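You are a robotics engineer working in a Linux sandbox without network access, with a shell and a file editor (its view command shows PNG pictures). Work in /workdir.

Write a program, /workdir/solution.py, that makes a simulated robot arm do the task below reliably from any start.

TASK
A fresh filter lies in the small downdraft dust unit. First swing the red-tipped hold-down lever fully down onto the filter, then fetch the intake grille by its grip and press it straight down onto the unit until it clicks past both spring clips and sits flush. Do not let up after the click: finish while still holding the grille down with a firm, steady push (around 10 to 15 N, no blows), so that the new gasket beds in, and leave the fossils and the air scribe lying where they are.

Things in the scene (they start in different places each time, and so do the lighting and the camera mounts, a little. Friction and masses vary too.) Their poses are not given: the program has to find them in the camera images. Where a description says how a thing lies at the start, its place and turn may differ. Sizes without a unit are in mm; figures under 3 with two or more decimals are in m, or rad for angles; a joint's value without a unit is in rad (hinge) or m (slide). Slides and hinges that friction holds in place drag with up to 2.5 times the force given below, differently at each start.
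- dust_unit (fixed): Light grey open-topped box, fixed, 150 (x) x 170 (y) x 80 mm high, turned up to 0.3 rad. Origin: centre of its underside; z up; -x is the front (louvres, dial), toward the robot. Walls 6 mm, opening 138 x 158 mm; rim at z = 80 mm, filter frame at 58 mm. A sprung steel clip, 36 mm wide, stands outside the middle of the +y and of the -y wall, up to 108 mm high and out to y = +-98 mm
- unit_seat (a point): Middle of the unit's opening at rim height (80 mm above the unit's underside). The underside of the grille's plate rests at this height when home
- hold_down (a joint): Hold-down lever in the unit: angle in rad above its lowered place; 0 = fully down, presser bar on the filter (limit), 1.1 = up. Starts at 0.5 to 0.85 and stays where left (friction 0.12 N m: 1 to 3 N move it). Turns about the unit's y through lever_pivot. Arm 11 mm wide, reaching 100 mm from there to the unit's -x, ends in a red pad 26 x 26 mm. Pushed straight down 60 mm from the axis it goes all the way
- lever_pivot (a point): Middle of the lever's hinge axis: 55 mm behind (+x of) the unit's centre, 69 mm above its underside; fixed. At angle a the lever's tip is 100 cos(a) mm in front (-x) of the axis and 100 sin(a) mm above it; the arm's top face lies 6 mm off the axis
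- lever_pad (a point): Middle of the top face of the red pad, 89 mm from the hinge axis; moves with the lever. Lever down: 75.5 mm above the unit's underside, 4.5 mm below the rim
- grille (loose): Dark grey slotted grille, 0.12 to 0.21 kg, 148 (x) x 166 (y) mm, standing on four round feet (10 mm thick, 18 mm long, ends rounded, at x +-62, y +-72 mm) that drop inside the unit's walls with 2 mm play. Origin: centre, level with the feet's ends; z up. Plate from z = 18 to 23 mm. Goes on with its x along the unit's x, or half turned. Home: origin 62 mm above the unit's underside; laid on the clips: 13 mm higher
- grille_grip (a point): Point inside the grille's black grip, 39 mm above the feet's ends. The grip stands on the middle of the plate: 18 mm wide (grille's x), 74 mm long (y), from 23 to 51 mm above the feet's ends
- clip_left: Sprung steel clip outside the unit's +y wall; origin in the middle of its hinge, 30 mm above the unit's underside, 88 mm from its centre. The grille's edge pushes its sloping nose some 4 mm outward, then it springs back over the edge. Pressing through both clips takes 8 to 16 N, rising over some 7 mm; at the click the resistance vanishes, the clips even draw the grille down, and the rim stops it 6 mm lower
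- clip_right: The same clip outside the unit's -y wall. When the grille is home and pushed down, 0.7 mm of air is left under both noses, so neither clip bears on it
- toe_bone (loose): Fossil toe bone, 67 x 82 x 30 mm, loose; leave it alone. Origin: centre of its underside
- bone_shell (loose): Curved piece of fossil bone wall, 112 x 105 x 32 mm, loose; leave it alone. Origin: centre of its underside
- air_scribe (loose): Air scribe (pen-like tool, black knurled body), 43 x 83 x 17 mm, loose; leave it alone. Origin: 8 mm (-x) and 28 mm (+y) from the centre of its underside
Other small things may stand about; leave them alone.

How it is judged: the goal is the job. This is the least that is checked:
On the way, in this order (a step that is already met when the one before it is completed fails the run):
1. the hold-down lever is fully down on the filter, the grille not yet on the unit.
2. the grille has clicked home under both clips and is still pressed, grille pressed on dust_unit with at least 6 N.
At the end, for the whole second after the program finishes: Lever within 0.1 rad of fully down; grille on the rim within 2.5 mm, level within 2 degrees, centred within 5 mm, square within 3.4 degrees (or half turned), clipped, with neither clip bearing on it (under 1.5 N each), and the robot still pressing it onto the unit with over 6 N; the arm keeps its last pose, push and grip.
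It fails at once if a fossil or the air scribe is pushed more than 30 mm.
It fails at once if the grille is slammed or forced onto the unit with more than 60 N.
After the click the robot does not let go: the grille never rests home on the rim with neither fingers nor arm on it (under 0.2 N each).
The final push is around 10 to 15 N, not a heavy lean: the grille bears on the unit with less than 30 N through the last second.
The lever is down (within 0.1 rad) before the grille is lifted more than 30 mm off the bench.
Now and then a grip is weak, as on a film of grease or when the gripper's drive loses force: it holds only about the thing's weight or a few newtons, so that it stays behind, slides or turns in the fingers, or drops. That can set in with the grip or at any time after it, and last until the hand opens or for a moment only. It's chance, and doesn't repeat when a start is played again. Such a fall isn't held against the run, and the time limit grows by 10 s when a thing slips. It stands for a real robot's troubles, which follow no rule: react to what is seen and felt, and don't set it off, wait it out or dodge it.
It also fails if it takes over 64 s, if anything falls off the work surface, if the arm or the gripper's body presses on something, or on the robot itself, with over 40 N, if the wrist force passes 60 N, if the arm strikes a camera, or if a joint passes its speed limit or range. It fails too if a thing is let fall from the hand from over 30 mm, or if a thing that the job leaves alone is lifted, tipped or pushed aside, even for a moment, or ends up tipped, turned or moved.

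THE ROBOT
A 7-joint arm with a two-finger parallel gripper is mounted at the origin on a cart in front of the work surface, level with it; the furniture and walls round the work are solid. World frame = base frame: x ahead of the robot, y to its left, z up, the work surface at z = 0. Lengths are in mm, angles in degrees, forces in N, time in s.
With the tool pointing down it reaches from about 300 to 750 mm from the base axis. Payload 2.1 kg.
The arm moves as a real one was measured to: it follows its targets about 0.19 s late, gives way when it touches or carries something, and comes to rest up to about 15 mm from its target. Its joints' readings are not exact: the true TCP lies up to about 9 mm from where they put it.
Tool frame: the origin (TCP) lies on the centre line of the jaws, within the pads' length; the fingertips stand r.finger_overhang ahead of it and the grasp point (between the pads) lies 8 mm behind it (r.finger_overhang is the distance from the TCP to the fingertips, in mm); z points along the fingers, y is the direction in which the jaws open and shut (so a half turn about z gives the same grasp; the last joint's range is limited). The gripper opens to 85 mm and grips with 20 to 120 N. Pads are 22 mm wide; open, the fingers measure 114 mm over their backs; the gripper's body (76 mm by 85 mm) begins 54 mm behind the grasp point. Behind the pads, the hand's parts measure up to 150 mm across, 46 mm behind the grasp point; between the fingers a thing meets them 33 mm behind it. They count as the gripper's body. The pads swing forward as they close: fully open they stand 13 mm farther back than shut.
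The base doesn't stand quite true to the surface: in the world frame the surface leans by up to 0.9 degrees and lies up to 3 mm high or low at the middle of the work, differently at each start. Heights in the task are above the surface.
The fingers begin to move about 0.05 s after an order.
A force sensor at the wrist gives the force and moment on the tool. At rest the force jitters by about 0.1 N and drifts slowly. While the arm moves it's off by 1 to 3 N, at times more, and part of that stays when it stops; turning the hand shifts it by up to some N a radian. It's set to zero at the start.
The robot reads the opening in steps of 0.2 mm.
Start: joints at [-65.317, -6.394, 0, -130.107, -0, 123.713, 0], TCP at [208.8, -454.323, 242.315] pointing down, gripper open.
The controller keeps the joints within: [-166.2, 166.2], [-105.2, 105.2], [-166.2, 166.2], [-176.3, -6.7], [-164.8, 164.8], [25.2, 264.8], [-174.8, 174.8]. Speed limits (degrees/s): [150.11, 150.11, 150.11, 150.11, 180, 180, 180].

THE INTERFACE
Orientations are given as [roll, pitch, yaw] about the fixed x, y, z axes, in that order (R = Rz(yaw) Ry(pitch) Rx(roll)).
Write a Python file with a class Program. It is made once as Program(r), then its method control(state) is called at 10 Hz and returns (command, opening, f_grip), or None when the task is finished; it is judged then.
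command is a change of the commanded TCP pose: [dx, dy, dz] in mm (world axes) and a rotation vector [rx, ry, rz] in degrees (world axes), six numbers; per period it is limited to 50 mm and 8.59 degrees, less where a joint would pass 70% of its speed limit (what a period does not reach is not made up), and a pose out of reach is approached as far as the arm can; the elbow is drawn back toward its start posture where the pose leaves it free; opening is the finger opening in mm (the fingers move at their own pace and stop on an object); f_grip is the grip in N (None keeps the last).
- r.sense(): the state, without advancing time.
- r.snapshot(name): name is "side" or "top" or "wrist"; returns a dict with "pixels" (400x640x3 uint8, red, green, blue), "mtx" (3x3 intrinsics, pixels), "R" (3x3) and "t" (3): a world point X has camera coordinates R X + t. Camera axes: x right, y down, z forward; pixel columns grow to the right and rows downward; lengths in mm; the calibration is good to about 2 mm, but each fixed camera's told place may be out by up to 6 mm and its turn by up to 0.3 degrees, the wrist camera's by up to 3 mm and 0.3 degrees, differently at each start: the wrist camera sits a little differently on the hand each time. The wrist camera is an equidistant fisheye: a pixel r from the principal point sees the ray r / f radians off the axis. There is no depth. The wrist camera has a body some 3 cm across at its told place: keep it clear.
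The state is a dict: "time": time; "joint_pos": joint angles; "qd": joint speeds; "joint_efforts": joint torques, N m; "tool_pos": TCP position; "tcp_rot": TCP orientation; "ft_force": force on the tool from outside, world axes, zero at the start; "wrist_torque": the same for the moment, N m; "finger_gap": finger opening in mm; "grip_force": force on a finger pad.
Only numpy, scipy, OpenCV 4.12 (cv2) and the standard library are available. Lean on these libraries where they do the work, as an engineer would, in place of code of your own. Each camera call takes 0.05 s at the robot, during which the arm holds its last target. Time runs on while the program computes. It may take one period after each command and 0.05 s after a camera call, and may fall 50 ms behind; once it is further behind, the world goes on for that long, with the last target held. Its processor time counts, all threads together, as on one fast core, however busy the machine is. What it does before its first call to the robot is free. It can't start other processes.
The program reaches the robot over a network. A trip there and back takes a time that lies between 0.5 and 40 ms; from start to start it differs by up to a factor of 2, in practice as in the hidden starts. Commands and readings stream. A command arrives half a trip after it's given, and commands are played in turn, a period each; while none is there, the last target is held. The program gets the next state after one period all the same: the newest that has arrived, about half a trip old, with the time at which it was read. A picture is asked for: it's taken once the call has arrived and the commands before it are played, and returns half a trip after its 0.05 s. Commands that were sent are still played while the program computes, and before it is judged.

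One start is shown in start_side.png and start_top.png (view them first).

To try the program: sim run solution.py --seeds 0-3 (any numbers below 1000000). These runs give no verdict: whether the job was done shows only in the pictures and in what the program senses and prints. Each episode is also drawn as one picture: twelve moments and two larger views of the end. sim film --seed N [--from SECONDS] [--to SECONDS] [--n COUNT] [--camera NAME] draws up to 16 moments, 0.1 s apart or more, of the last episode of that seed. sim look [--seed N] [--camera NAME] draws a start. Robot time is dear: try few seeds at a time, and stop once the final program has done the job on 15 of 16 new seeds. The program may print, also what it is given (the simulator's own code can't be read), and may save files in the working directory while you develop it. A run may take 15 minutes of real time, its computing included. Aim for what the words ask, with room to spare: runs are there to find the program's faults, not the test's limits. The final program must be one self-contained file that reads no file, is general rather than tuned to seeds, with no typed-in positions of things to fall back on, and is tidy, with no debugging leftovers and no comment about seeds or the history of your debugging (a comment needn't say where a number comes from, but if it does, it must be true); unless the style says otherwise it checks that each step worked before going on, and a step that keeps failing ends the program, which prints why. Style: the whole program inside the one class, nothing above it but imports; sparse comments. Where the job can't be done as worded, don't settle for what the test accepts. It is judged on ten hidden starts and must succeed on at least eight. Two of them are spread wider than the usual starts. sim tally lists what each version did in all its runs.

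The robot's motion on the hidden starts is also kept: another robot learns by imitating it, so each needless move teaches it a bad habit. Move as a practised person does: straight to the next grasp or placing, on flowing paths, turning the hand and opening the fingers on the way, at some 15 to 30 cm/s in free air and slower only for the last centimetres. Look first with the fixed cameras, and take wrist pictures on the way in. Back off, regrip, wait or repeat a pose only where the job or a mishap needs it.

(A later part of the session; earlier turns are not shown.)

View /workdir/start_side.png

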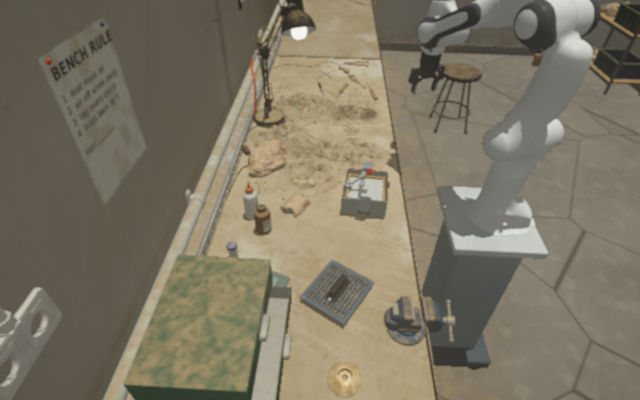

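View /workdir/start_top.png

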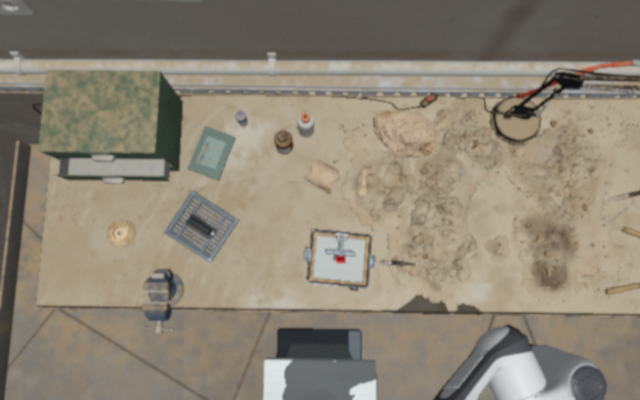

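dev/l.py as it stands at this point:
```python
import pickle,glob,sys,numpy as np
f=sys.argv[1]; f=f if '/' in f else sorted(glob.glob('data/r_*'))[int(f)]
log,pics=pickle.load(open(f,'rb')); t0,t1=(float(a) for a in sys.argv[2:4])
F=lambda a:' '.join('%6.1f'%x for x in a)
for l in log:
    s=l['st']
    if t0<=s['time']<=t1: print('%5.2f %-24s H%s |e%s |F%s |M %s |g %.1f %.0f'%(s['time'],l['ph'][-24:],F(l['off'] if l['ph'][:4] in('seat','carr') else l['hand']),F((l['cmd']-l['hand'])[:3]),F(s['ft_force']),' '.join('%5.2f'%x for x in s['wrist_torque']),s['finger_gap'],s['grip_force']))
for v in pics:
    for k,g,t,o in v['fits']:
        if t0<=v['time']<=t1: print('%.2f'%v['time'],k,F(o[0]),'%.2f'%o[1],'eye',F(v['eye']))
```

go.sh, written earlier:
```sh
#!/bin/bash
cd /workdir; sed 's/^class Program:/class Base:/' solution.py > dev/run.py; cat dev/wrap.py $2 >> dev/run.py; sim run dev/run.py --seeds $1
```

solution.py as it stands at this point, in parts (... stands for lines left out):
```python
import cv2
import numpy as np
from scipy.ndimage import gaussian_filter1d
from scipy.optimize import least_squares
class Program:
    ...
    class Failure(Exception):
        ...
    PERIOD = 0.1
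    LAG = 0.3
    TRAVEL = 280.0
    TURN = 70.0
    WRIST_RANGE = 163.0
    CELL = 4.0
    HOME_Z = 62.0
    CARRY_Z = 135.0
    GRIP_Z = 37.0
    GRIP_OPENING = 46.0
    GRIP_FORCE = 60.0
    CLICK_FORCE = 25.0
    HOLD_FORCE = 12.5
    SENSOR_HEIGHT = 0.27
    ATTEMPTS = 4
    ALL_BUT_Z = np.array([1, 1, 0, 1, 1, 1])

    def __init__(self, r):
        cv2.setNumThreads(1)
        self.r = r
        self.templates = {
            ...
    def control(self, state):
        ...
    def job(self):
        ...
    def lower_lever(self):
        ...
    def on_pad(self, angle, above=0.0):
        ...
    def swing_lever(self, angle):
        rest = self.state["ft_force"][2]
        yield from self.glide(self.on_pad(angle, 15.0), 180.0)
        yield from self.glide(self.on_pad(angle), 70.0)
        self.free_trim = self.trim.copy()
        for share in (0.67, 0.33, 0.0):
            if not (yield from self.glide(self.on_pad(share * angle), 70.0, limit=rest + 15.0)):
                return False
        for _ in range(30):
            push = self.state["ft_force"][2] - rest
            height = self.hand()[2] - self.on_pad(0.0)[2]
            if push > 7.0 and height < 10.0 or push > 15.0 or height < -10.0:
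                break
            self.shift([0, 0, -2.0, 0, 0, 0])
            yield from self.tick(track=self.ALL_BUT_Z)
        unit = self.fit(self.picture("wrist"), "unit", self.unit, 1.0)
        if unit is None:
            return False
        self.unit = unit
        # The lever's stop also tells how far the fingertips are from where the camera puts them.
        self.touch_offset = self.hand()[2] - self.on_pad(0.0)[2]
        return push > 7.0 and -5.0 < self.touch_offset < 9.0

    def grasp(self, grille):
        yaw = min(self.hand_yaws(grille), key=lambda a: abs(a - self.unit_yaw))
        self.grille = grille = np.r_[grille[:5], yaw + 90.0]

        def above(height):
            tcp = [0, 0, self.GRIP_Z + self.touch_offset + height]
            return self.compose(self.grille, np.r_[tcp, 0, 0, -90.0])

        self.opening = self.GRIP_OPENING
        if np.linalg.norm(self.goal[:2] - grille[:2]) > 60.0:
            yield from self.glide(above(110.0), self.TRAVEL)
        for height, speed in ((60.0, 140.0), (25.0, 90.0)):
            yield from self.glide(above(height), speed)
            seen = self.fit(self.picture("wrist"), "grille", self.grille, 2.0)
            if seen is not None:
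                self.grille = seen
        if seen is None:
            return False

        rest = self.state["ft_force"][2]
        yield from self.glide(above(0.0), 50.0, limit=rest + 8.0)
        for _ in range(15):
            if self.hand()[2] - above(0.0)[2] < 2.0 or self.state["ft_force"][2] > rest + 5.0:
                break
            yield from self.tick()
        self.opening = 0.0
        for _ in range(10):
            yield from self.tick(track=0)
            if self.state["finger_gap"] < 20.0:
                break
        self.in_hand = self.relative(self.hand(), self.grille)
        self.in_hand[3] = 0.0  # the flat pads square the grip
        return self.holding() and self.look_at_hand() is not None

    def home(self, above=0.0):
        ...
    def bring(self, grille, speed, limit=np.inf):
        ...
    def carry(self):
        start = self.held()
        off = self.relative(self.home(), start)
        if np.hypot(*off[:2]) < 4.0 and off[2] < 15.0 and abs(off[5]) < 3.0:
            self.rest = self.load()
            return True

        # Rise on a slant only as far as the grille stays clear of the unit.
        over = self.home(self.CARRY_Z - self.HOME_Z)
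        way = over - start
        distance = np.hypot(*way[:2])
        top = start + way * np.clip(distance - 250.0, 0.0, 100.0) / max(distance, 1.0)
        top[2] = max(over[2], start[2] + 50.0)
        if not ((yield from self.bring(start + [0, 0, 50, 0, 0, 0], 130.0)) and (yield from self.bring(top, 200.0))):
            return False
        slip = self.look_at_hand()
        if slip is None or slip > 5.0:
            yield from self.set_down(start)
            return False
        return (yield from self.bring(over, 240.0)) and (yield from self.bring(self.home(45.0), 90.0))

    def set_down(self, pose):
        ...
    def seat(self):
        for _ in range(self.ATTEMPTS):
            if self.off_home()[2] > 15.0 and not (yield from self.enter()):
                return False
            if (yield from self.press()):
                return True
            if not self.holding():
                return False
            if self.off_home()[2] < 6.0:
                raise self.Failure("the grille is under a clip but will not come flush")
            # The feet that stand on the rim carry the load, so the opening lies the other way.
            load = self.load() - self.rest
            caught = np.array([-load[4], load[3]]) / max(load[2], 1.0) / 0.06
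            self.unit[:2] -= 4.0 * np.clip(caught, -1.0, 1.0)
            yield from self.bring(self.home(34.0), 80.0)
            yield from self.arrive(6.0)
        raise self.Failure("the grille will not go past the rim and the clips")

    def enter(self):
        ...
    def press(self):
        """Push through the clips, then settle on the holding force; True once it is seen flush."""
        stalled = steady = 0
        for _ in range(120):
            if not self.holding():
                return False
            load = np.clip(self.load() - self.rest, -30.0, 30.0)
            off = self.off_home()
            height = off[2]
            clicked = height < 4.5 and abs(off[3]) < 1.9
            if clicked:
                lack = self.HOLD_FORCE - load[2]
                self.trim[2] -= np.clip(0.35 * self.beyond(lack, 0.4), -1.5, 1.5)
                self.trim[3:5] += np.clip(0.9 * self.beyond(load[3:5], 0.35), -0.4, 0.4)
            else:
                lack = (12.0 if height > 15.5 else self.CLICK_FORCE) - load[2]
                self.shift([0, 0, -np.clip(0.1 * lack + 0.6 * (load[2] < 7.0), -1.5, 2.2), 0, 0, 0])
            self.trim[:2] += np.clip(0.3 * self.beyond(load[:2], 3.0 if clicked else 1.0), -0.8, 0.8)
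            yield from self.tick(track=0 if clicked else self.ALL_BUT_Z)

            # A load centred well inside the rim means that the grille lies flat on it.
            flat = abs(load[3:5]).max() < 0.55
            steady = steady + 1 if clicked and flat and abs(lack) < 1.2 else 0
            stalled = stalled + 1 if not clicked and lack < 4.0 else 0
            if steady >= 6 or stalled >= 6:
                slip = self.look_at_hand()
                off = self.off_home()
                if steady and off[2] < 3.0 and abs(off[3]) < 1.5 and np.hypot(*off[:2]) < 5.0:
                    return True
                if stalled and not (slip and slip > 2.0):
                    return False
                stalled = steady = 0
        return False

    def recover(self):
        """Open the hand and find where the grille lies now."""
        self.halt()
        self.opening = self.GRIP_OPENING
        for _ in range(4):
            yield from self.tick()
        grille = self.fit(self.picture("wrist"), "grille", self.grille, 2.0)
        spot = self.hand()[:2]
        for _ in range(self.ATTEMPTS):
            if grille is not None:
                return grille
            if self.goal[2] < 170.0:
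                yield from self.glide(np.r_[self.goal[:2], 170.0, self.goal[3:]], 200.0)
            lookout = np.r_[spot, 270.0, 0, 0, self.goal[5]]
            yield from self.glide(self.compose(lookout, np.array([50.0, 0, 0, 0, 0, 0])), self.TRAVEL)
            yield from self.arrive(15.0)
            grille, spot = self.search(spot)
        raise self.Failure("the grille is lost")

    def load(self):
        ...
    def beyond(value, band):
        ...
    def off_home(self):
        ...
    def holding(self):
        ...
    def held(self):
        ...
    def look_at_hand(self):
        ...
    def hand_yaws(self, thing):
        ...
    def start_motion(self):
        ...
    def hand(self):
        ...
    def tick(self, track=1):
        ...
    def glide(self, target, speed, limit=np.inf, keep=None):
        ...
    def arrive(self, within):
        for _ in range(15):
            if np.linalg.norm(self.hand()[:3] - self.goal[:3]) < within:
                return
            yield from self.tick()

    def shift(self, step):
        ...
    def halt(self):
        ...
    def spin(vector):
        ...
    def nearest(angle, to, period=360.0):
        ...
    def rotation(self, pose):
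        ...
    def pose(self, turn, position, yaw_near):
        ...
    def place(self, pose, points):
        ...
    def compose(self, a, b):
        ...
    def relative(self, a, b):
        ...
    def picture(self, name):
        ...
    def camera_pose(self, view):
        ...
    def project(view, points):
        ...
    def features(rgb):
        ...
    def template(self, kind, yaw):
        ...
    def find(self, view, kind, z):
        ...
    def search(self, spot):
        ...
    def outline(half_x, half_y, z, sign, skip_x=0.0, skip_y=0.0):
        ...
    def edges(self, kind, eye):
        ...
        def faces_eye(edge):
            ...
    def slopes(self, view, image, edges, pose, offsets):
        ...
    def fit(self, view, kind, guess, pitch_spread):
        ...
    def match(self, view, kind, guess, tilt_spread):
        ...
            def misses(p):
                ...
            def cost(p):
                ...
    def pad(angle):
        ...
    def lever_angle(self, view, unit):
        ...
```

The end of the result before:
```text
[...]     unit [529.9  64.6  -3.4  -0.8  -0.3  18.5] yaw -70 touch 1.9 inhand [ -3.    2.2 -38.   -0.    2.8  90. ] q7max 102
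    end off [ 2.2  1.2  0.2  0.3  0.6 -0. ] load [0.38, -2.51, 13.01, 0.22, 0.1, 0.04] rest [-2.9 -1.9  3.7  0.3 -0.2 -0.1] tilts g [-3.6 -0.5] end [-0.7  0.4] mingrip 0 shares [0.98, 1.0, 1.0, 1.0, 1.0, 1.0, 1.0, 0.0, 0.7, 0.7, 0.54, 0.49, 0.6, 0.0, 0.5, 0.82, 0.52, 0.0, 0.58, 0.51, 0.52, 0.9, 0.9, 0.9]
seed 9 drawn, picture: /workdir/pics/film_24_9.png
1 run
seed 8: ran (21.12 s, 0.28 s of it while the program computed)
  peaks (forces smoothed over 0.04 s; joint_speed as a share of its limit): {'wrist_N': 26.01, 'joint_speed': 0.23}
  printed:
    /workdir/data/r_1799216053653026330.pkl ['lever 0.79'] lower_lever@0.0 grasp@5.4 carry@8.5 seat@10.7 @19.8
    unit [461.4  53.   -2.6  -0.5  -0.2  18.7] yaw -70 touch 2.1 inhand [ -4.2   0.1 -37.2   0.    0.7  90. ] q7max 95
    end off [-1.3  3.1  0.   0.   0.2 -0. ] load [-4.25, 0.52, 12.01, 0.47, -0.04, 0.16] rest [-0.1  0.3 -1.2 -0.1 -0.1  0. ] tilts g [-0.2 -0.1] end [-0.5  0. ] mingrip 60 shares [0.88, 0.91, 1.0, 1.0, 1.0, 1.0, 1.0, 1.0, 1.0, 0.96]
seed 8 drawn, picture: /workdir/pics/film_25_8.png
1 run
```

```bash
cd /workdir; python3 dev/l.py data/r_1799215872919369821.pkl 8.3 14 | cut -c1-150|head -70; echo;  python3 dev/l.py data/r_1799216013061101348.pkl 15 23| cut -c1-170|awk 'NR%2'; echo;python3 dev/l.py data/r_1799216053653026330.pkl 11 20| cut -c1-170 | awk 'NR%2'
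```

View /workdir/pics/film_22_6.png

```text
 8.39 grasp                    H 547.2  381.9   38.7   -0.6   -1.0  -26.7 |e   5.4    7.4    0.4 |F  -0.3    0.2   -0.3 |M  0.04  0.03  0.01 |g 25.3 0
 8.49 carry/bring/glide        H  29.0  330.2  -57.5   -0.4   -1.2   63.6 |e   4.3    6.4    3.0 |F   0.1    0.5   -0.6 |M  0.07  0.02  0.01 |g 17.0 6
 8.64 carry/bring/glide        H  29.0  330.3  -57.8   -0.5   -1.2   63.4 |e   4.2    6.0    9.6 |F  -0.1    0.2   -0.0 |M  0.04  0.03 -0.01 |g 20.3 0
 8.74 carry/bring/glide        H  29.1  330.6  -57.7   -0.5   -1.2   63.3 |e   4.4    6.0   19.2 |F  -0.2   -0.0   -0.4 |M  0.03  0.05  0.01 |g 20.5 0
 8.84 carry/bring/glide        H  30.1  331.5  -56.7   -0.3   -1.3   63.2 |e   3.9    5.5   31.3 |F  -0.4   -0.4   -0.6 |M -0.01  0.09  0.00 |g 20.5 0
 8.94 carry/bring/glide        H  32.3  333.3  -53.8   -0.1   -1.5   63.3 |e   1.8    0.8   41.7 |F  -0.7   -0.2   -0.7 |M -0.03  0.10  0.01 |g 20.5 0
 9.04 carry/bring/glide        H  35.5  335.6  -47.2    0.3   -1.9   63.3 |e  -1.6   -7.8   48.6 |F   0.2    0.3   -1.9 |M  0.07  0.03 -0.00 |g 16.6 6
 9.14 carry/bring/glide        H  37.6  336.2  -37.1    0.4   -2.2   63.1 |e  -4.4  -18.5   52.2 |F   1.2    0.1   -2.4 |M  0.05  0.07  0.00 |g 16.6 6
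 9.24 carry/bring/glide        H  39.6  334.5  -23.9    0.5   -2.3   62.5 |e  -7.6  -30.2   52.8 |F   0.0    0.7   -3.1 |M  0.05  0.08  0.01 |g 16.6 6
 9.34 carry/bring/glide        H  42.4  329.7   -8.7    0.5   -2.3   61.6 |e -11.5  -38.9   51.3 |F   0.8    0.4   -1.8 |M  0.08  0.04 -0.00 |g 16.6 6
 9.44 carry/bring/glide        H  44.4  320.5    6.4    0.5   -2.4   60.1 |e -14.7  -43.3   49.8 |F  -0.3   -0.1   -1.8 |M  0.06  0.05 -0.00 |g 17.0 4
 9.54 rry/set_down/bring/glide H  43.7  308.8   11.7    0.6   -1.9   58.0 |e -16.0  -38.5   42.6 |F   0.8    1.1   -1.8 |M  0.04  0.04  0.01 |g 17.0 4
 9.70 rry/set_down/bring/glide H  42.7  288.0   33.2    0.5   -1.9   54.6 |e -14.8  -19.5   22.3 |F  -0.3    0.1   -1.0 |M -0.06  0.03 -0.00 |g 17.0 4
 9.80 rry/set_down/bring/glide H  41.0  278.8   42.6    0.4   -1.9   53.1 |e -12.4   -6.0    7.7 |F  -0.5   -0.2   -1.3 |M -0.05  0.05 -0.00 |g 17.0 4
 9.90 rry/set_down/bring/glide H  39.0  273.0   48.0    0.4   -1.9   52.2 |e  -9.3    9.9   -9.0 |F   0.4   -1.0   -0.7 |M -0.06  0.07  0.01 |g 17.0 4
10.00 rry/set_down/bring/glide H  36.7  271.1   48.6    0.4   -1.9   52.0 |e  -6.0   21.9  -20.6 |F  -0.0    0.0   -0.5 |M -0.03  0.06  0.01 |g 17.0 4
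10.10 rry/set_down/bring/glide H  33.3  271.9   44.8    0.2   -1.5   52.3 |e  -2.0   30.9  -27.9 |F  -0.1   -0.7   -1.0 |M -0.05  0.03 -0.00 |g 17.0 4
10.20 rry/set_down/bring/glide H  28.1  276.6   37.4   -0.0   -1.0   53.1 |e   3.0   35.8  -32.3 |F  -0.5   -0.5   -1.4 |M -0.04  0.04  0.00 |g 17.0 4
10.30 rry/set_down/bring/glide H  23.5  285.2   26.8   -0.0   -0.7   54.5 |e   8.4   37.2  -33.4 |F  -0.5    1.0   -1.3 |M  0.00  0.05 -0.01 |g 17.0 4
10.40 rry/set_down/bring/glide H  20.6  295.7   14.8    0.1   -0.5   56.2 |e  12.1   34.3  -31.3 |F  -1.4   -1.7   -0.0 |M  0.04  0.04  0.00 |g 17.0 4
10.50 rry/set_down/bring/glide H  19.7  306.1    2.4    0.1   -0.4   58.0 |e  13.6   28.9  -27.3 |F  -0.1   -0.7   -0.9 |M  0.05  0.02 -0.01 |g 17.0 4
10.60 rry/set_down/bring/glide H  20.2  315.3   -9.6    0.0   -0.4   59.6 |e  13.5   22.2  -22.2 |F  -0.3   -0.1   -1.1 |M  0.07  0.02  0.01 |g 17.0 4
10.70 rry/set_down/bring/glide H  21.4  322.5  -20.4   -0.1   -0.5   61.0 |e  12.6   14.9  -16.7 |F  -1.8    1.5   -1.3 |M  0.08  0.02  0.01 |g 17.0 4
10.80 rry/set_down/bring/glide H  22.7  327.5  -29.5   -0.1   -0.5   61.9 |e  11.6    9.8  -12.9 |F  -1.0    0.6   -1.8 |M  0.08  0.01  0.00 |g 17.0 4
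10.90 rry/set_down/bring/glide H  23.8  330.3  -36.6   -0.1   -0.5   62.4 |e  10.8    7.0  -11.1 |F  -0.4    0.6   -1.6 |M  0.07  0.02  0.01 |g 17.0 4
11.00 carry/set_down/arrive    H  24.7  331.4  -42.2   -0.0   -0.5   62.6 |e  10.4    5.9   -9.5 |F   0.8    0.6   -1.7 |M  0.03  0.00 -0.00 |g 17.0 4
11.10 carry/set_down/arrive    H  25.2  332.0  -46.7    0.0   -0.5   62.7 |e  10.4    5.0   -7.6 |F  -0.1    0.5   -2.0 |M  0.03  0.02 -0.00 |g 17.0 4
11.20 carry/set_down/arrive    H  25.5  332.3  -50.8    0.1   -0.5   62.8 |e  10.7    4.4   -4.8 |F  -0.8    0.3   -1.0 |M  0.04  0.02  0.01 |g 17.0 4
11.30 carry/set_down/arrive    H  26.1  332.1  -54.4    0.1   -0.6   62.9 |e  10.8    4.3   -1.3 |F  -0.6   -0.1   -1.5 |M  0.03  0.02  0.01 |g 17.0 4
11.40 recover                  H 547.4  383.6   49.0   -0.3   -1.1  -27.5 |e  10.4    4.4    1.2 |F  -0.3    0.3   -1.8 |M  0.03  0.02 -0.00 |g 17.0 4
11.50 recover                  H 548.4  383.5   48.1   -0.3   -1.3  -27.4 |e   9.6    4.3    1.8 |F  -0.1    0.2   -0.3 |M  0.03  0.04 -0.00 |g 23.0 0
11.60 recover                  H 549.5  383.7   48.9   -0.4   -1.4  -27.2 |e   8.4    3.8    0.6 |F  -0.1   -0.2    0.3 |M  0.03  0.05  0.00 |g 37.7 0
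11.70 recover                  H 550.4  383.9   49.5   -0.4   -1.6  -27.1 |e   7.3    3.3   -0.7 |F  -0.2    0.2    0.2 |M  0.03  0.04  0.01 |g 46.0 0
11.80 grasp/glide              H 550.6  383.8   49.7   -0.5   -1.7  -27.0 |e   6.5    3.2    1.9 |F  -0.2   -0.1   -0.2 |M  0.03  0.05 -0.00 |g 46.0 0
11.95 grasp/glide              H 550.7  383.7   49.6   -0.6   -1.7  -26.9 |e   5.6    3.6    8.0 |F  -0.1    0.2   -0.1 |M  0.05  0.05  0.00 |g 46.0 0
12.05 grasp/glide              H 550.7  383.7   49.6   -0.7   -1.8  -26.9 |e   4.7    4.2   17.8 |F  -0.3    0.2   -0.3 |M  0.03  0.06  0.01 |g 46.0 0
12.15 grasp/glide              H 551.4  384.4   50.4   -0.6   -1.9  -26.8 |e   3.0    4.4   30.8 |F  -0.4    0.1   -0.5 |M  0.02  0.08  0.00 |g 46.0 0
12.25 grasp/glide              H 553.3  386.3   53.2   -0.4   -2.2  -26.8 |e   0.2    3.1   36.3 |F   0.1    0.1   -0.3 |M  0.02  0.07  0.01 |g 46.0 0
12.40 grasp/glide              H 556.7  389.6   64.1   -0.1   -2.8  -26.7 |e  -3.6    0.1   28.5 |F  -0.3    0.5   -0.2 |M  0.04  0.06  0.01 |g 46.0 0
12.50 grasp/glide              H 557.3  390.5   73.1   -0.0   -2.9  -26.7 |e  -4.4   -0.6   17.1 |F  -1.0    0.1   -0.1 |M  0.03  0.07  0.00 |g 46.0 0
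12.60 grasp/glide              H 557.2  390.9   81.2   -0.0   -3.0  -26.7 |e  -4.2   -1.0    0.9 |F   0.1   -0.4   -0.6 |M  0.03  0.09  0.00 |g 46.0 0
12.70 grasp/glide              H 557.1  391.4   85.7   -0.0   -3.1  -26.6 |e  -4.0   -1.5  -10.9 |F  -0.6    0.3    0.9 |M  0.03  0.08  0.00 |g 46.0 0
12.86 grasp/glide              H 555.8  390.5   83.9   -0.2   -2.9  -26.6 |e  -2.6   -0.8  -16.3 |F  -0.3    0.5    0.0 |M  0.03  0.08  0.00 |g 46.0 0
12.96 grasp/glide              H 554.3  389.1   80.6   -0.4   -2.7  -26.6 |e  -2.9   -0.3  -20.3 |F  -0.6    0.6    0.7 |M  0.04  0.07  0.00 |g 46.0 0
13.06 grasp/glide              H 552.7  387.5   75.3   -0.8   -2.4  -26.6 |e  -2.6    0.7  -21.0 |F  -0.5   -0.4    0.6 |M  0.05  0.06  0.00 |g 46.0 0
13.16 grasp/glide              H 550.8  385.8   68.3   -1.1   -1.9  -26.6 |e  -1.7    2.2  -19.6 |F  -0.7    0.1   -0.2 |M  0.05  0.06  0.00 |g 46.0 0
13.26 grasp                    H 549.4  384.6   61.0   -1.3   -1.6  -26.6 |e  -0.9    3.5  -16.2 |F   0.4    0.6   -0.6 |M  0.06  0.05 -0.01 |g 46.0 0
13.36 grasp                    H 548.3  383.9   54.1   -1.4   -1.4  -26.6 |e  -0.2    4.4  -12.0 |F   0.1   -0.5   -0.3 |M  0.06  0.04  0.01 |g 46.0 0
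13.46 grasp                    H 547.5  383.8   48.4   -1.3   -1.2  -26.8 |e   0.3    4.7   -7.6 |F   0.4    0.2   -0.6 |M  0.05  0.04  0.00 |g 46.0 0
13.56 grasp                    H 547.0  384.1   44.2   -1.2   -1.2  -26.9 |e   0.7    4.6   -3.4 |F  -0.2   -0.4   -0.7 |M  0.05  0.03  0.01 |g 46.0 0
13.66 grasp                    H 546.7  384.5   41.7   -1.0   -1.1  -27.1 |e   1.0    4.2   -0.9 |F  -0.5   -0.3   -0.5 |M  0.05  0.04  0.01 |g 46.0 0
13.76 grasp                    H 546.6  384.9   40.8   -0.9   -1.1  -27.2 |e   1.1    3.8    0.1 |F  -0.0   -0.2   -0.4 |M  0.05  0.04 -0.01 |g 40.2 0
13.86 grasp                    H 546.7  385.1   40.7   -0.8   -1.1  -27.2 |e   1.0    3.6    0.1 |F  -0.2    0.1   -0.2 |M  0.05  0.03  0.01 |g 25.3 0
13.96 carry/bring/glide        H  28.9  333.0  -57.5   -0.5   -1.0   63.1 |e   0.3    2.8    2.7 |F  -0.1    0.2    0.8 |M  0.14 -0.01  0.01 |g 17.0 6
8.49 grille  547.4  383.6    2.7   -0.5   -1.2   63.3 1.00 eye  480.6  421.8  168.9
9.54 grille  562.0  362.2   72.0    0.6   -1.9   57.7 1.00 eye  496.8  403.4  246.6
11.80 grille  546.4  385.0    2.2   -0.4   -0.9   62.8 1.00 eye  482.0  423.2  178.5
12.25 grille  546.7  385.0    2.6   -0.6   -1.3   62.8 1.00 eye  483.5  425.2  181.5
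12.70 grille  547.3  384.5    1.9   -0.5   -1.1   62.7 1.00 eye  485.1  429.1  213.3
13.96 grille  547.3  386.4    2.8   -0.6   -1.1   62.8 1.00 eye  479.9  425.7  170.4

15.12 grasp/glide              H 534.1   59.2  184.9   -1.2    0.3  -71.5 |e  -0.0    9.9  -25.9 |F  -0.3    0.7   -0.6 |M  0.05 -0.01 -0.01 |g 46.0 0
15.32 grasp/glide              H 532.2   65.1  168.3   -1.9    0.1  -71.8 |e   1.4    5.5  -28.1 |F   0.2   -0.2   -0.2 |M  0.04 -0.03 -0.01 |g 46.0 0
15.57 grasp/glide              H 530.3   68.4  144.5   -2.7   -0.1  -71.9 |e   3.5    2.1  -19.3 |F  -0.5    0.5    0.1 |M  0.08 -0.01 -0.00 |g 46.0 0
15.78 grasp/glide              H 530.6   67.9  131.6   -3.1   -0.3  -71.9 |e   3.5    2.4  -17.4 |F  -0.7   -0.3    0.6 |M  0.07 -0.02 -0.00 |g 46.0 0
15.97 grasp                    H 530.9   67.6  119.7   -3.4   -0.4  -71.8 |e   3.4    2.8  -14.3 |F   0.2   -0.1   -0.3 |M  0.07 -0.03  0.01 |g 46.0 0
16.18 grasp                    H 531.2   67.7  109.5   -3.6   -0.4  -71.7 |e   3.3    2.7   -8.0 |F  -0.3    0.0   -0.4 |M  0.08 -0.01 -0.00 |g 46.0 0
16.38 grasp                    H 531.4   67.9  103.0   -3.6   -0.4  -71.6 |e   2.9    2.5   -1.7 |F   0.0    0.3   -0.2 |M  0.09 -0.02  0.00 |g 46.0 0
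16.57 grasp                    H 531.6   68.0  101.3   -3.7   -0.5  -71.6 |e   2.7    2.4    0.0 |F  -0.2   -0.3   -0.2 |M  0.09 -0.03  0.00 |g 41.2 0
16.77 seat/press               H   2.8    0.2    4.0   -2.3    1.0   -0.0 |e   4.9    3.3   -2.0 |F  -2.9   -1.9    3.7 |M -0.25  0.57 -0.07 |g 17.0 61
17.04 seat/press               H   2.8    0.2    4.1   -2.3    1.0   -0.0 |e   5.6    3.4   -6.5 |F  -3.3   -1.4    4.1 |M -0.05  0.80 -0.04 |g 17.0 61
17.24 seat/press               H   2.8    0.2    4.0   -2.3    1.0   -0.0 |e   6.1    3.6  -10.8 |F  -4.2   -1.7    6.7 |M -0.17  1.08 -0.05 |g 17.0 61
17.44 seat/press               H   2.8    0.3    3.9   -2.3    0.9   -0.0 |e   5.8    3.7  -14.6 |F  -6.0   -3.2   10.8 |M -0.56  1.50 -0.07 |g 17.0 62
17.64 seat/press               H   2.8    0.2    3.3   -2.3    0.8   -0.0 |e   5.6    3.8  -17.5 |F  -5.3   -3.5   11.9 |M -0.34  1.62 -0.04 |g 17.0 62
17.84 seat/press               H   2.9    0.0    2.8   -2.3    0.7   -0.0 |e   5.4    3.9  -20.0 |F  -5.4   -3.4   14.1 |M -0.00  1.95 -0.02 |g 17.0 62
18.04 seat/press               H   2.9   -0.2    2.3   -2.3    0.6   -0.1 |e   5.5    4.0  -22.5 |F  -4.0   -3.8   12.2 |M  0.05  1.63  0.03 |g 17.0 62
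18.24 seat/press               H   3.1   -0.7    0.8   -2.3    0.3   -0.1 |e   5.2    4.6  -23.9 |F  -5.2   -3.7   15.4 |M -0.08  1.94  0.01 |g 17.0 63
18.44 seat/press               H   3.0   -0.7    0.7   -2.3    0.3   -0.1 |e   5.2    4.7  -26.5 |F  -5.0   -3.8   15.7 |M -0.07  1.85  0.02 |g 17.0 63
18.64 seat/press               H   3.0   -1.0   -0.1   -2.3    0.3   -0.1 |e   4.6    5.2  -28.0 |F  -7.7   -3.6   20.5 |M -0.23  2.36  0.02 |g 17.0 63
18.84 seat/press               H   3.0   -1.0   -0.1   -2.3    0.3   -0.1 |e   3.6    5.3  -29.7 |F  -7.3   -3.8   19.8 |M -0.34  2.29  0.02 |g 17.0 63
19.04 seat/press               H   3.0   -1.0   -0.1   -2.3    0.3   -0.1 |e   2.6    5.5  -31.5 |F  -6.9   -3.9   20.1 |M -0.36  2.20  0.01 |g 17.0 63
19.24 seat/press               H   3.0   -1.0   -0.1   -2.3    0.4   -0.1 |e   1.7    5.7  -33.1 |F  -6.4   -3.9   20.6 |M -0.36  2.10  0.02 |g 17.0 64
19.44 seat/press               H   2.9   -1.0   -0.1   -2.3    0.4   -0.1 |e   0.9    5.9  -34.6 |F  -6.2   -3.8   21.1 |M -0.37  2.03  0.02 |g 17.0 64
19.64 seat/press               H   2.9   -1.0   -0.2   -2.3    0.4   -0.1 |e   0.2    6.1  -35.9 |F  -6.3   -3.8   22.0 |M -0.38  2.06  0.01 |g 17.0 64
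19.84 seat/press               H   2.9   -1.0   -0.2   -2.3    0.4   -0.1 |e  -0.6    6.3  -37.1 |F  -6.2   -3.9   22.8 |M -0.39  2.07  0.02 |g 17.0 64
20.04 seat/press               H   2.9   -1.0   -0.2   -2.3    0.4   -0.1 |e  -1.4    6.5  -38.1 |F  -6.3   -3.8   23.6 |M -0.41  2.07  0.02 |g 17.0 64
20.24 seat/press               H   2.9   -1.0   -0.2   -2.3    0.4   -0.1 |e  -2.2    6.7  -39.1 |F  -6.2   -3.9   24.0 |M -0.40  2.07  0.02 |g 17.0 64
20.44 seat/press               H   2.9   -1.0   -0.2   -2.3    0.4   -0.1 |e  -3.0    6.9  -39.9 |F  -6.3   -3.8   24.7 |M -0.41  2.07  0.02 |g 17.0 64
20.64 seat/press               H   2.8   -0.9   -0.3   -2.3    0.4   -0.1 |e  -3.7    7.1  -40.6 |F  -6.3   -3.9   25.2 |M -0.43  2.06  0.02 |g 17.0 64
20.84 seat/press               H   2.8   -0.9   -0.3   -2.3    0.4   -0.1 |e  -4.4    7.3  -41.2 |F  -6.2   -3.9   25.6 |M -0.45  2.05  0.01 |g 17.0 64
21.04 seat/press               H   2.2    1.2    0.2    0.2    0.4    0.0 |e  -4.8    7.3  -40.0 |F  -6.1   -4.1   26.0 |M -0.49  2.04  0.03 |g 17.0 64
21.30 seat/press               H   2.2    1.2    0.2    0.2    0.4    0.0 |e  -5.0    7.3  -37.0 |F  -6.2   -4.1   26.2 |M -0.50  2.03  0.02 |g 17.0 64
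21.50 seat/press               H   2.2    1.2    0.2    0.2    0.4    0.0 |e  -5.1    7.3  -34.0 |F  -6.2   -4.2   26.1 |M -0.50  2.03  0.01 |g 17.0 64
21.70 seat/press               H   2.1    1.2    0.2    0.2    0.4    0.0 |e  -5.1    7.3  -31.0 |F  -4.3   -3.9   22.9 |M -0.34  1.49  0.05 |g 17.0 64
21.90 seat/press               H   2.1    1.1    0.3    0.2    0.5    0.0 |e  -5.1    7.4  -28.7 |F  -3.0   -3.1   19.4 |M -0.07  1.01  0.08 |g 17.0 63
22.10 seat/press               H   2.0    1.1    0.3    0.2    0.6    0.1 |e  -5.1    7.4  -27.5 |F  -3.5   -2.5   17.9 |M  0.15  0.87  0.04 |g 17.0 63
22.30 seat/press               H   2.0    1.2    0.3    0.3    0.6    0.1 |e  -5.1    7.3  -27.1 |F  -2.8   -4.9   17.0 |M -0.53  0.65 -0.01 |g 17.0 63
22.50 seat/press               H   2.0    1.3    0.3    0.5    0.6    0.1 |e  -5.1    7.3  -26.9 |F  -2.5   -4.4   16.8 |M -0.62  0.60 -0.02 |g 17.0 63
22.70 seat/press               H   2.0    1.4    0.3    0.6    0.6    0.1 |e  -5.1    7.3  -26.8 |F  -2.5   -4.5   16.6 |M -0.68  0.56 -0.03 |g 17.0 63
22.90                          H 529.8   66.0   97.0   -3.3   -0.5  -71.6 |e  -5.1    7.3  -26.8 |F  -2.5   -4.5   16.7 |M -0.71  0.56 -0.03 |g 17.0 63
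16.77 grille  532.1   66.6   62.7   -3.3   -0.1   18.5 0.88 eye  509.9  148.3  227.3
22.90 grille  531.3   67.3   58.8   -0.7    0.4   18.4 0.85 eye  509.3  146.1  223.5

11.06 seat/enter               H   4.7   -0.3   54.9   -0.6    0.3    0.2 |e   1.9    3.3  -18.7 |F   0.0    0.6   -2.1 |M  0.05  0.01 -0.00 |g 17.0 61
11.26 seat/enter               H   2.8    0.4   41.2   -0.6    0.1    0.2 |e   3.4    3.0  -11.6 |F   0.2    0.7   -1.0 |M  0.03 -0.01 -0.01 |g 17.0 61
11.46 seat/enter               H   2.2    1.0   29.8   -0.6    0.2    0.2 |e   3.2    1.8   -5.2 |F   0.2    0.3   -1.6 |M  0.04 -0.02  0.01 |g 17.0 61
11.66 seat/enter               H   2.2    1.3   24.5   -0.4    0.2    0.0 |e   2.5    0.8   -4.9 |F   0.4    0.1   -1.3 |M  0.05 -0.03 -0.00 |g 17.0 61
11.86 seat/press               H   1.4    0.5   20.5   -0.1    0.0   -0.1 |e   2.5    1.4   -2.7 |F   0.0    0.1   -1.3 |M  0.02 -0.02  0.00 |g 17.0 61
12.06 seat/press               H   0.4    0.0   17.5    0.0   -0.0   -0.1 |e   3.0    2.3   -3.3 |F   0.3   -0.0   -1.1 |M  0.08 -0.03  0.01 |g 17.0 61
12.26 seat/press               H   0.5   -0.1   16.9    0.1   -0.1   -0.0 |e   2.2    2.4   -5.5 |F  -1.8   -0.3    2.8 |M  0.02  0.30  0.02 |g 17.0 61
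12.46 seat/press               H   0.5   -0.0   16.5    0.1   -0.2    0.0 |e   1.0    2.4   -7.5 |F  -3.0   -0.5    5.6 |M -0.01  0.54  0.03 |g 17.0 62
12.66 seat/press               H   0.4   -0.0   16.2    0.0   -0.3    0.0 |e  -0.6    2.5   -7.8 |F  -4.1   -0.8    8.0 |M -0.04  0.67  0.02 |g 17.0 62
12.86 seat/press               H   0.4    0.0   16.0    0.1   -0.3    0.0 |e  -2.3    2.3   -8.0 |F  -4.0   -1.1    9.0 |M -0.08  0.65  0.03 |g 17.0 62
13.06 seat/press               H   0.3    0.0   15.9    0.0   -0.3    0.0 |e  -3.7    2.1   -8.3 |F  -3.3   -1.0    8.6 |M -0.07  0.46  0.01 |g 17.0 62
13.32 seat/bring/glide         H   3.8    1.4   16.0    0.0   -0.4   -0.1 |e  -4.2    1.7   -8.8 |F  -2.8   -0.8    8.6 |M -0.04  0.29  0.02 |g 17.0 62
13.52 seat/bring/glide         H   3.7    1.4   16.0    0.0   -0.4   -0.1 |e  -5.4    0.7    0.8 |F  -2.6   -0.9    8.4 |M -0.01  0.27  0.02 |g 17.0 62
13.72 seat/arrive              H   3.9    1.4   16.5    0.0   -0.5   -0.1 |e  -6.5   -0.1    9.0 |F  -0.7    0.1    2.6 |M  0.09 -0.03  0.02 |g 17.0 61
13.92 seat/arrive              H   3.8    1.4   17.1   -0.0   -0.6   -0.1 |e  -6.5   -0.2   11.9 |F   0.3    0.6   -0.9 |M  0.04 -0.03 -0.01 |g 17.0 61
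14.12 seat/arrive              H   3.0    1.4   18.4    0.0   -0.6   -0.1 |e  -5.8    0.1   13.7 |F  -0.1    0.5   -1.4 |M  0.01 -0.00  0.00 |g 17.0 61
14.32 seat/arrive              H   2.7    1.4   21.1    0.0   -0.6   -0.1 |e  -5.5    0.1   15.4 |F   0.5    0.4   -1.2 |M  0.02 -0.01  0.00 |g 17.0 61
14.52 seat/arrive              H   2.2    1.7   24.8    0.0   -0.6   -0.1 |e  -5.1   -0.3   16.1 |F   0.3    0.3   -1.4 |M  0.01 -0.01 -0.00 |g 17.0 61
14.72 seat/enter/bring/glide   H   1.2    1.1   28.9    0.3   -0.5   -0.1 |e  -4.5   -0.9   13.9 |F   0.2    0.3   -1.5 |M  0.01 -0.00 -0.00 |g 17.0 61
14.97 seat/enter               H  -0.3    1.0   32.9    0.3   -0.4   -0.1 |e  -3.1   -0.6    4.0 |F  -0.0    0.3   -1.1 |M  0.01  0.01  0.01 |g 17.0 61
15.17 seat/enter               H  -0.6    1.2   33.0    0.3   -0.4   -0.1 |e  -2.3   -0.9   -1.5 |F   0.2    0.3   -1.4 |M  0.02 -0.01  0.00 |g 17.0 61
15.37 seat/enter               H  -2.4    1.9   31.2    0.3   -0.1   -0.0 |e   0.5   -1.4   -4.7 |F  -0.0    0.5   -1.5 |M  0.01 -0.02 -0.00 |g 17.0 61
15.57 seat/enter               H  -4.7    2.2   27.0    0.4    0.4   -0.0 |e   4.4   -1.2   -0.5 |F   0.0    0.5   -1.3 |M  0.02 -0.02  0.00 |g 17.0 61
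15.77 seat/enter               H  -6.5    2.5   23.7    0.5    0.8   -0.0 |e   8.6   -0.9    2.9 |F   0.4   -0.2   -1.8 |M  0.01 -0.03 -0.00 |g 17.0 61
15.97 seat/enter               H  -6.6    2.5   23.4    0.5    0.8   -0.0 |e  11.5   -0.9    3.1 |F   0.0    0.1   -1.4 |M  0.03 -0.03  0.00 |g 17.0 61
16.17 seat/enter               H  -5.0    1.8   23.9    0.4    0.5    0.1 |e  12.3   -0.8    2.6 |F   0.2    0.3   -1.6 |M  0.03 -0.03 -0.01 |g 17.0 61
16.37 seat/enter               H  -2.7    0.8   24.2    0.2    0.2    0.2 |e  11.4   -0.5    2.3 |F   0.2    0.3   -1.3 |M  0.04 -0.02  0.00 |g 17.0 61
16.57 seat/enter               H  -0.9    0.1   24.1    0.1    0.0    0.3 |e  10.2   -0.3   -2.6 |F  -0.2   -0.1   -1.1 |M  0.01 -0.01  0.00 |g 17.0 61
16.77 seat/press               H   0.2   -0.3   21.9    0.0   -0.1    0.3 |e   9.0   -0.2   -4.7 |F  -0.2    0.7   -0.9 |M  0.03 -0.02 -0.00 |g 17.0 61
16.97 seat/press               H   0.6   -0.4   17.1    0.0   -0.0    0.4 |e   8.3   -0.0   -3.5 |F   0.3    0.6   -1.1 |M  0.03 -0.02 -0.00 |g 17.0 61
17.17 seat/press               H   0.0    0.6   13.8    0.0    0.2    0.3 |e   7.9   -0.8   -4.6 |F  -3.4    1.0    1.4 |M  0.08  0.94 -0.05 |g 17.0 61
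17.37 seat/press               H  -0.5    0.9   12.7    0.1    0.3    0.2 |e   7.7   -1.2   -7.9 |F  -2.9    0.5    3.4 |M  0.05  0.87 -0.03 |g 17.0 61
17.57 seat/press               H  -0.5    0.6   11.8    0.0    0.2    0.1 |e   6.3   -1.1  -11.4 |F  -4.1    0.2    5.5 |M -0.02  1.06 -0.01 |g 17.0 62
17.77 seat/press               H  -0.6    0.4   10.2   -0.1   -0.0    0.1 |e   5.2   -0.8  -13.2 |F  -4.1    0.6    7.5 |M -0.06  1.15  0.01 |g 17.0 62
17.97 seat/press               H  -0.7    0.3    9.1   -0.1   -0.3    0.1 |e   4.2   -0.7  -15.1 |F  -3.9   -0.0    9.0 |M -0.10  1.15  0.02 |g 17.0 62
18.17 seat/press               H  -0.7    0.3    8.1   -0.2   -0.5    0.0 |e   3.2   -0.6  -16.9 |F  -3.7    0.1    9.9 |M -0.12  1.09  0.02 |g 17.0 62
18.37 seat/press               H  -1.1    1.0    3.8   -0.2   -0.4    0.1 |e   3.5   -1.1  -15.7 |F  -0.1    1.8   -2.0 |M  0.11 -0.08 -0.02 |g 17.0 60
18.57 seat/press               H  -0.9    1.4   -0.3   -0.2   -0.4   -0.0 |e   3.4   -1.5  -13.2 |F  -2.3    0.4   11.4 |M  0.31  1.47 -0.04 |g 17.0 62
18.77 seat/press               H  -0.9    1.4   -0.3   -0.2   -0.4   -0.0 |e   3.4   -1.5  -13.0 |F  -2.2    0.9   12.1 |M  0.43  1.49 -0.05 |g 17.0 63
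18.97 seat/press               H  -0.9    1.4   -0.3   -0.2   -0.4   -0.0 |e   3.3   -1.5  -13.0 |F  -2.2    1.0   11.2 |M  0.47  1.45 -0.04 |g 17.0 62
19.17 seat/press               H  -1.2    1.4   -0.3   -0.1   -0.0   -0.0 |e   3.2   -1.5  -13.0 |F  -3.6    0.7   10.9 |M  0.59  1.26 -0.01 |g 17.0 62
19.37 seat/press               H  -1.2    1.3   -0.4   -0.1    0.2   -0.0 |e   2.3   -1.4  -13.0 |F  -4.5    0.7   10.9 |M  0.63  1.10  0.08 |g 17.0 62
19.57 seat/press               H  -1.2    1.3   -0.4   -0.1    0.2   -0.0 |e   1.5   -1.4  -13.1 |F  -4.6    0.9   10.6 |M  0.71  1.10  0.09 |g 17.0 62
19.77                          H 460.0   52.8   96.6   -1.2   -0.2  -71.3 |e   1.1   -1.4  -13.1 |F  -4.4    0.8   10.8 |M  0.64  1.08  0.16 |g 17.0 62
14.72 grille  461.8   55.1   88.3   -0.1   -0.6   18.6 1.00 eye  440.3  127.2  255.9
```

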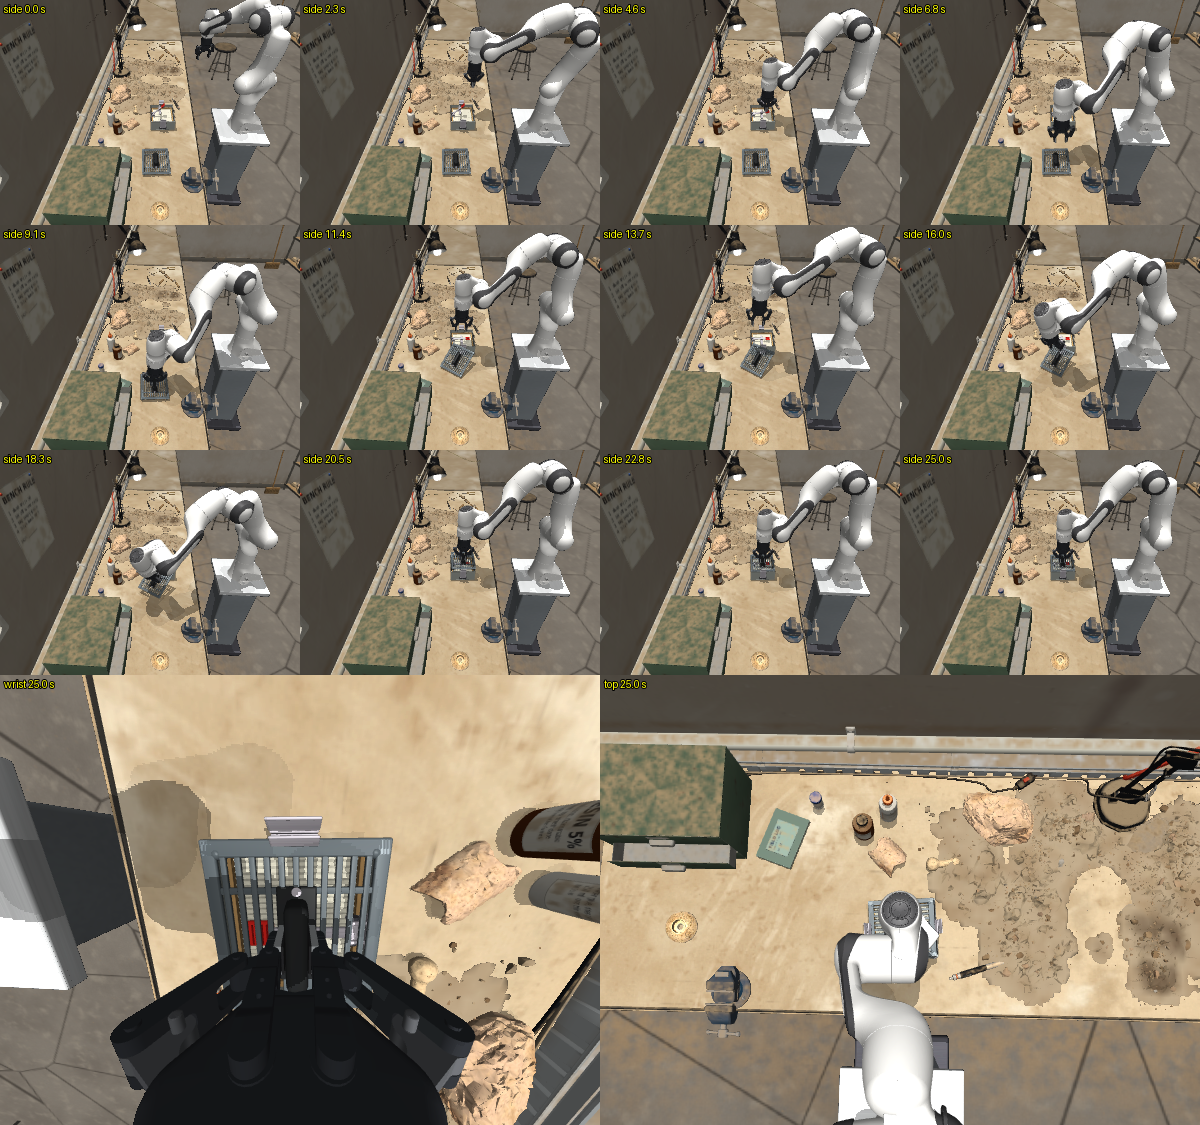

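```bash
cd /workdir; python3 - <<'E'
exec(open('dev/ed.py').read())
between("        for _ in range(30):\n            push","        unit = self.fit(self.picture",'''        height = np.inf
        for _ in range(30):
            push = self.state["ft_force"][2] - rest
            before, height = height, self.hand()[2] - self.on_pad(0.0)[2]
            stopped = push > 7.0 and before - height < 2.5
            if stopped and (height < 10.0 or push > 15.0) or height < -10.0:
                break
            self.shift([0, 0, -2.0, 0, 0, 0])
            yield from self.tick(track=self.ALL_BUT_Z)
''')
rep("return push > 7.0 and -5.0","return stopped and -5.0")
between("        self.opening = self.GRIP_OPENING\n        if np.linalg","        for _ in range(15):\n            if self.hand()[2] - above",'''        self.opening = self.GRIP_OPENING
        off = self.relative(above(0.0), self.goal)
        aside = np.hypot(*off[:2])
        if aside > 60.0:
            yield from self.glide(above(110.0), self.TRAVEL)
        if aside > 8.0 or off[2] > 60.0 or abs(off[5]) > 10.0:
            for height, speed in ((60.0, 140.0), (25.0, 90.0)):
                yield from self.glide(above(height), speed)
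                seen = self.fit(self.picture("wrist"), "grille", self.grille, 2.0)
                if seen is not None:
                    self.grille = seen
            if seen is None:
                return False

        rest = self.state["ft_force"][2]
        self.rest = self.load() - [0, 0, self.GRILLE_WEIGHT, 0, 0, 0]
        yield from self.glide(above(0.0), 50.0, limit=rest + 8.0)
''')
rep("            self.rest = self.load()\n","")
rep("    SENSOR_HEIGHT = 0.27\n","    GRILLE_WEIGHT = 1.6\n    SENSOR_HEIGHT = 0.27  # m\n")
rep('''            if (yield from self.press()):
''','''            free_trim = self.trim.copy()
            if (yield from self.press()):
''')
rep('''            yield from self.bring(self.home(34.0), 80.0)
            yield from self.arrive(6.0)
''','''            self.trim = free_trim
            yield from self.bring(self.home(38.0), 80.0)
            yield from self.arrive(12.0)
''')
rep("for _ in range(120):","for count in range(120):")
rep('''            # A load centred well''','''            if not clicked and load[2] > 17.0 and count % 4 == 0:
                self.look_at_hand()  # harder than the clips need: it may have moved in the fingers
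            # A load centred well''')
save()
E
dev/go.sh 100-107 | grep -v drawn
```

```text
seed 100: ran (16.72 s, 0.28 s of it while the program computed)
  peaks (forces smoothed over 0.04 s; joint_speed as a share of its limit): {'wrist_N': 21.59, 'joint_speed': 0.29}
  printed:
    /workdir/data/r_1799216167001497844.pkl ['lever 0.8200000000000001'] lower_lever@0.0 grasp@5.4 carry@9.0 seat@11.7 @15.4
    unit [559.3 -79.2  -3.8  -0.9   0.1  -7. ] yaw -95 touch 2.3 inhand [ -4.3   0.6 -37.3  -0.    0.7  89.8] q7max 91
    end off [-0.4  0.3  0.2  0.1  0.  -0. ] load [-1.5, -1.22, 12.82, -0.04, 0.29, -0.05] rest [-0.3  0.3 -2.1 -0.1 -0.1 -0. ] tilts g [-0.3 -0.4] end [-0.8  0.1] mingrip 60 shares [0.66, 0.96, 1.0, 1.0, 1.0, 1.0, 1.0, 0.9]
seed 101: ran (16.16 s, 0.26 s of it while the program computed)
  peaks (forces smoothed over 0.04 s; joint_speed as a share of its limit): {'wrist_N': 25.96, 'joint_speed': 0.25}
  printed:
    /workdir/data/r_1799216156527341774.pkl ['lever 0.55'] lower_lever@0.0 grasp@5.3 carry@8.5 seat@10.7 @14.8
    unit [564.4  20.1  -5.7  -1.   -0.2  12.3] yaw -80 touch 1.5 inhand [ -1.    2.1 -38.2   0.   -0.2  90.1] q7max 118
    end off [ 0.6  0.1  0.4 -0.2 -0.2 -0. ] load [-2.07, -1.33, 12.27, -0.39, -0.03, -0.24] rest [-0.3 -0.  -1.   0.  -0.1 -0. ] tilts g [-0.7 -0.1] end [-1.2 -0.4] mingrip 60 shares [0.96, 0.96, 1.0, 1.0, 1.0, 1.0, 1.0, 0.85]
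seed 102: ran (16.32 s, 0.28 s of it while the program computed)
  peaks (forces smoothed over 0.04 s; joint_speed as a share of its limit): {'wrist_N': 28.52, 'joint_speed': 0.27}
  printed:
    /workdir/data/r_1799216155063674480.pkl ['lever 0.71'] lower_lever@0.0 grasp@5.3 carry@8.3 seat@10.4 @15.0
    unit [474.8  34.5  -7.9  -0.1  -0.    2.2] yaw -90 touch 5.1 inhand [ -1.5   1.  -41.6  -0.    0.4  90.1] q7max 105
    end off [-0.6  0.2 -0.1  0.1 -0.1  0. ] load [-3.09, -1.79, 12.97, -0.12, 0.01, 0.04] rest [ 0.1  0.4 -1.3 -0.1 -0.  -0. ] tilts g [-0.2 -0.1] end [ 0.1 -0.1] mingrip 60 shares [0.81, 0.98, 1.0, 1.0, 1.0, 1.0, 1.0, 0.88]
seed 103: ran (4.6 s, 0.28 s of it while the program computed)
  peaks (forces smoothed over 0.04 s; joint_speed as a share of its limit): {'wrist_N': 1.41, 'joint_speed': 0.2}
  printed:
    Stopped: the lever could not be seen or pushed fully down
    /workdir/data/r_1799216142271480017.pkl ['lever None', 'lever None', 'lever None', 'lever None'] lower_lever@0.0 @3.3
    unit [600. -72.   0.   0.   0.  20.] yaw -70 touch 99.0 inhand None q7max 67
    end off [0. 0. 0. 0. 0. 0.] load [0.15, -0.17, 0.01, 0.04, 0.04, -0.0] rest 0 tilts g [0. 0.] end 0 mingrip 99 shares [0.96, 0.98, 0.97, 0.97]
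seed 104: ran (16.11 s, 0.28 s of it while the program computed)
  peaks (forces smoothed over 0.04 s; joint_speed as a share of its limit): {'wrist_N': 20.21, 'joint_speed': 0.29}
  printed:
    /workdir/data/r_1799216166421852154.pkl ['lever 0.61'] lower_lever@0.0 grasp@5.5 carry@8.5 seat@10.7 @14.8
    unit [593.8   1.5  -3.8  -0.8   0.1  -4.1] yaw -95 touch 1.6 inhand [ -0.2   0.2 -39.2  -0.    0.9  90. ] q7max 138
    end off [ 0.1  0.8 -0.2  0.8  0.   0.1] load [-2.62, -1.34, 11.92, 0.01, -0.04, 0.04] rest [ 0.   0.1 -1.3  0.  -0.  -0. ] tilts g [-0. -0.] end [0. 0.] mingrip 60 shares [0.96, 1.0, 1.0, 1.0, 1.0, 1.0, 1.0, 0.85]
seed 105: ran (16.26 s, 0.28 s of it while the program computed)
  peaks (forces smoothed over 0.04 s; joint_speed as a share of its limit): {'wrist_N': 24.04, 'joint_speed': 0.25}
  printed:
    /workdir/data/r_1799216186537315434.pkl ['lever 0.61'] lower_lever@0.0 grasp@5.6 carry@8.7 seat@10.9 @14.9
    unit [544.8  66.9  -0.6  -0.4  -0.1   9.4] yaw -80 touch 2.5 inhand [ -4.7   3.4 -37.7   0.    1.   90.4] q7max 91
    end off [-0.2  0.1  0.3 -0.2 -0.  -0.1] load [-1.72, -2.2, 13.03, -0.06, 0.19, 0.09] rest [ 0.4  0.1 -1.7  0.   0.1  0. ] tilts g [-0.4 -0.7] end [-0.6 -0.2] mingrip 60 shares [0.96, 0.86, 1.0, 1.0, 1.0, 1.0, 1.0, 0.86]
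seed 106: ran (4.23 s, 0.27 s of it while the program computed)
  peaks (forces smoothed over 0.04 s; joint_speed as a share of its limit): {'wrist_N': 1.49, 'joint_speed': 0.27}
  printed:
    Stopped: the lever could not be seen or pushed fully down
    /workdir/data/r_1799216168057954706.pkl ['lever None', 'lever None', 'lever None', 'lever None'] lower_lever@0.0 @2.9
    unit [464. -72.   0.   0.   0.   5.] yaw -85 touch 99.0 inhand None q7max 71
    end off [0. 0. 0. 0. 0. 0.] load [0.3, -0.07, 0.14, -0.01, 0.05, -0.0] rest 0 tilts g [0. 0.] end 0 mingrip 99 shares [0.87, 0.96, 0.98, 0.96]
seed 107: ran (20.72 s, 0.28 s of it while the program computed)
  peaks (forces smoothed over 0.04 s; joint_speed as a share of its limit): {'wrist_N': 28.25, 'joint_speed': 0.22}
  printed:
    /workdir/data/r_1799216206231060774.pkl ['lever 0.67'] lower_lever@0.0 grasp@5.1 carry@8.4 recover@9.2 grasp@9.6 carry@11.5 seat@13.8 @19.4
    unit [533.5 -76.9  -4.9  -0.9  -0.2  17.2] yaw -75 touch 4.1 inhand [ -1.5   1.3 -41.1  -0.    0.1  90.3] q7max 69
    end off [ 0.2  0.6  0.7 -0.   0.  -0. ] load [-0.55, -1.91, 12.06, 0.3, 0.33, 0.06] rest [ 0.1  0.1 -2.2 -0.   0.  -0. ] tilts g [-0.  -0.2] end [-0.9 -0.2] mingrip 2 shares [0.98, 1.0, 1.0, 1.0, 1.0, 1.0, 1.0, 1.0, 1.0, 1.0, 1.0, 0.94]
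8 run
```

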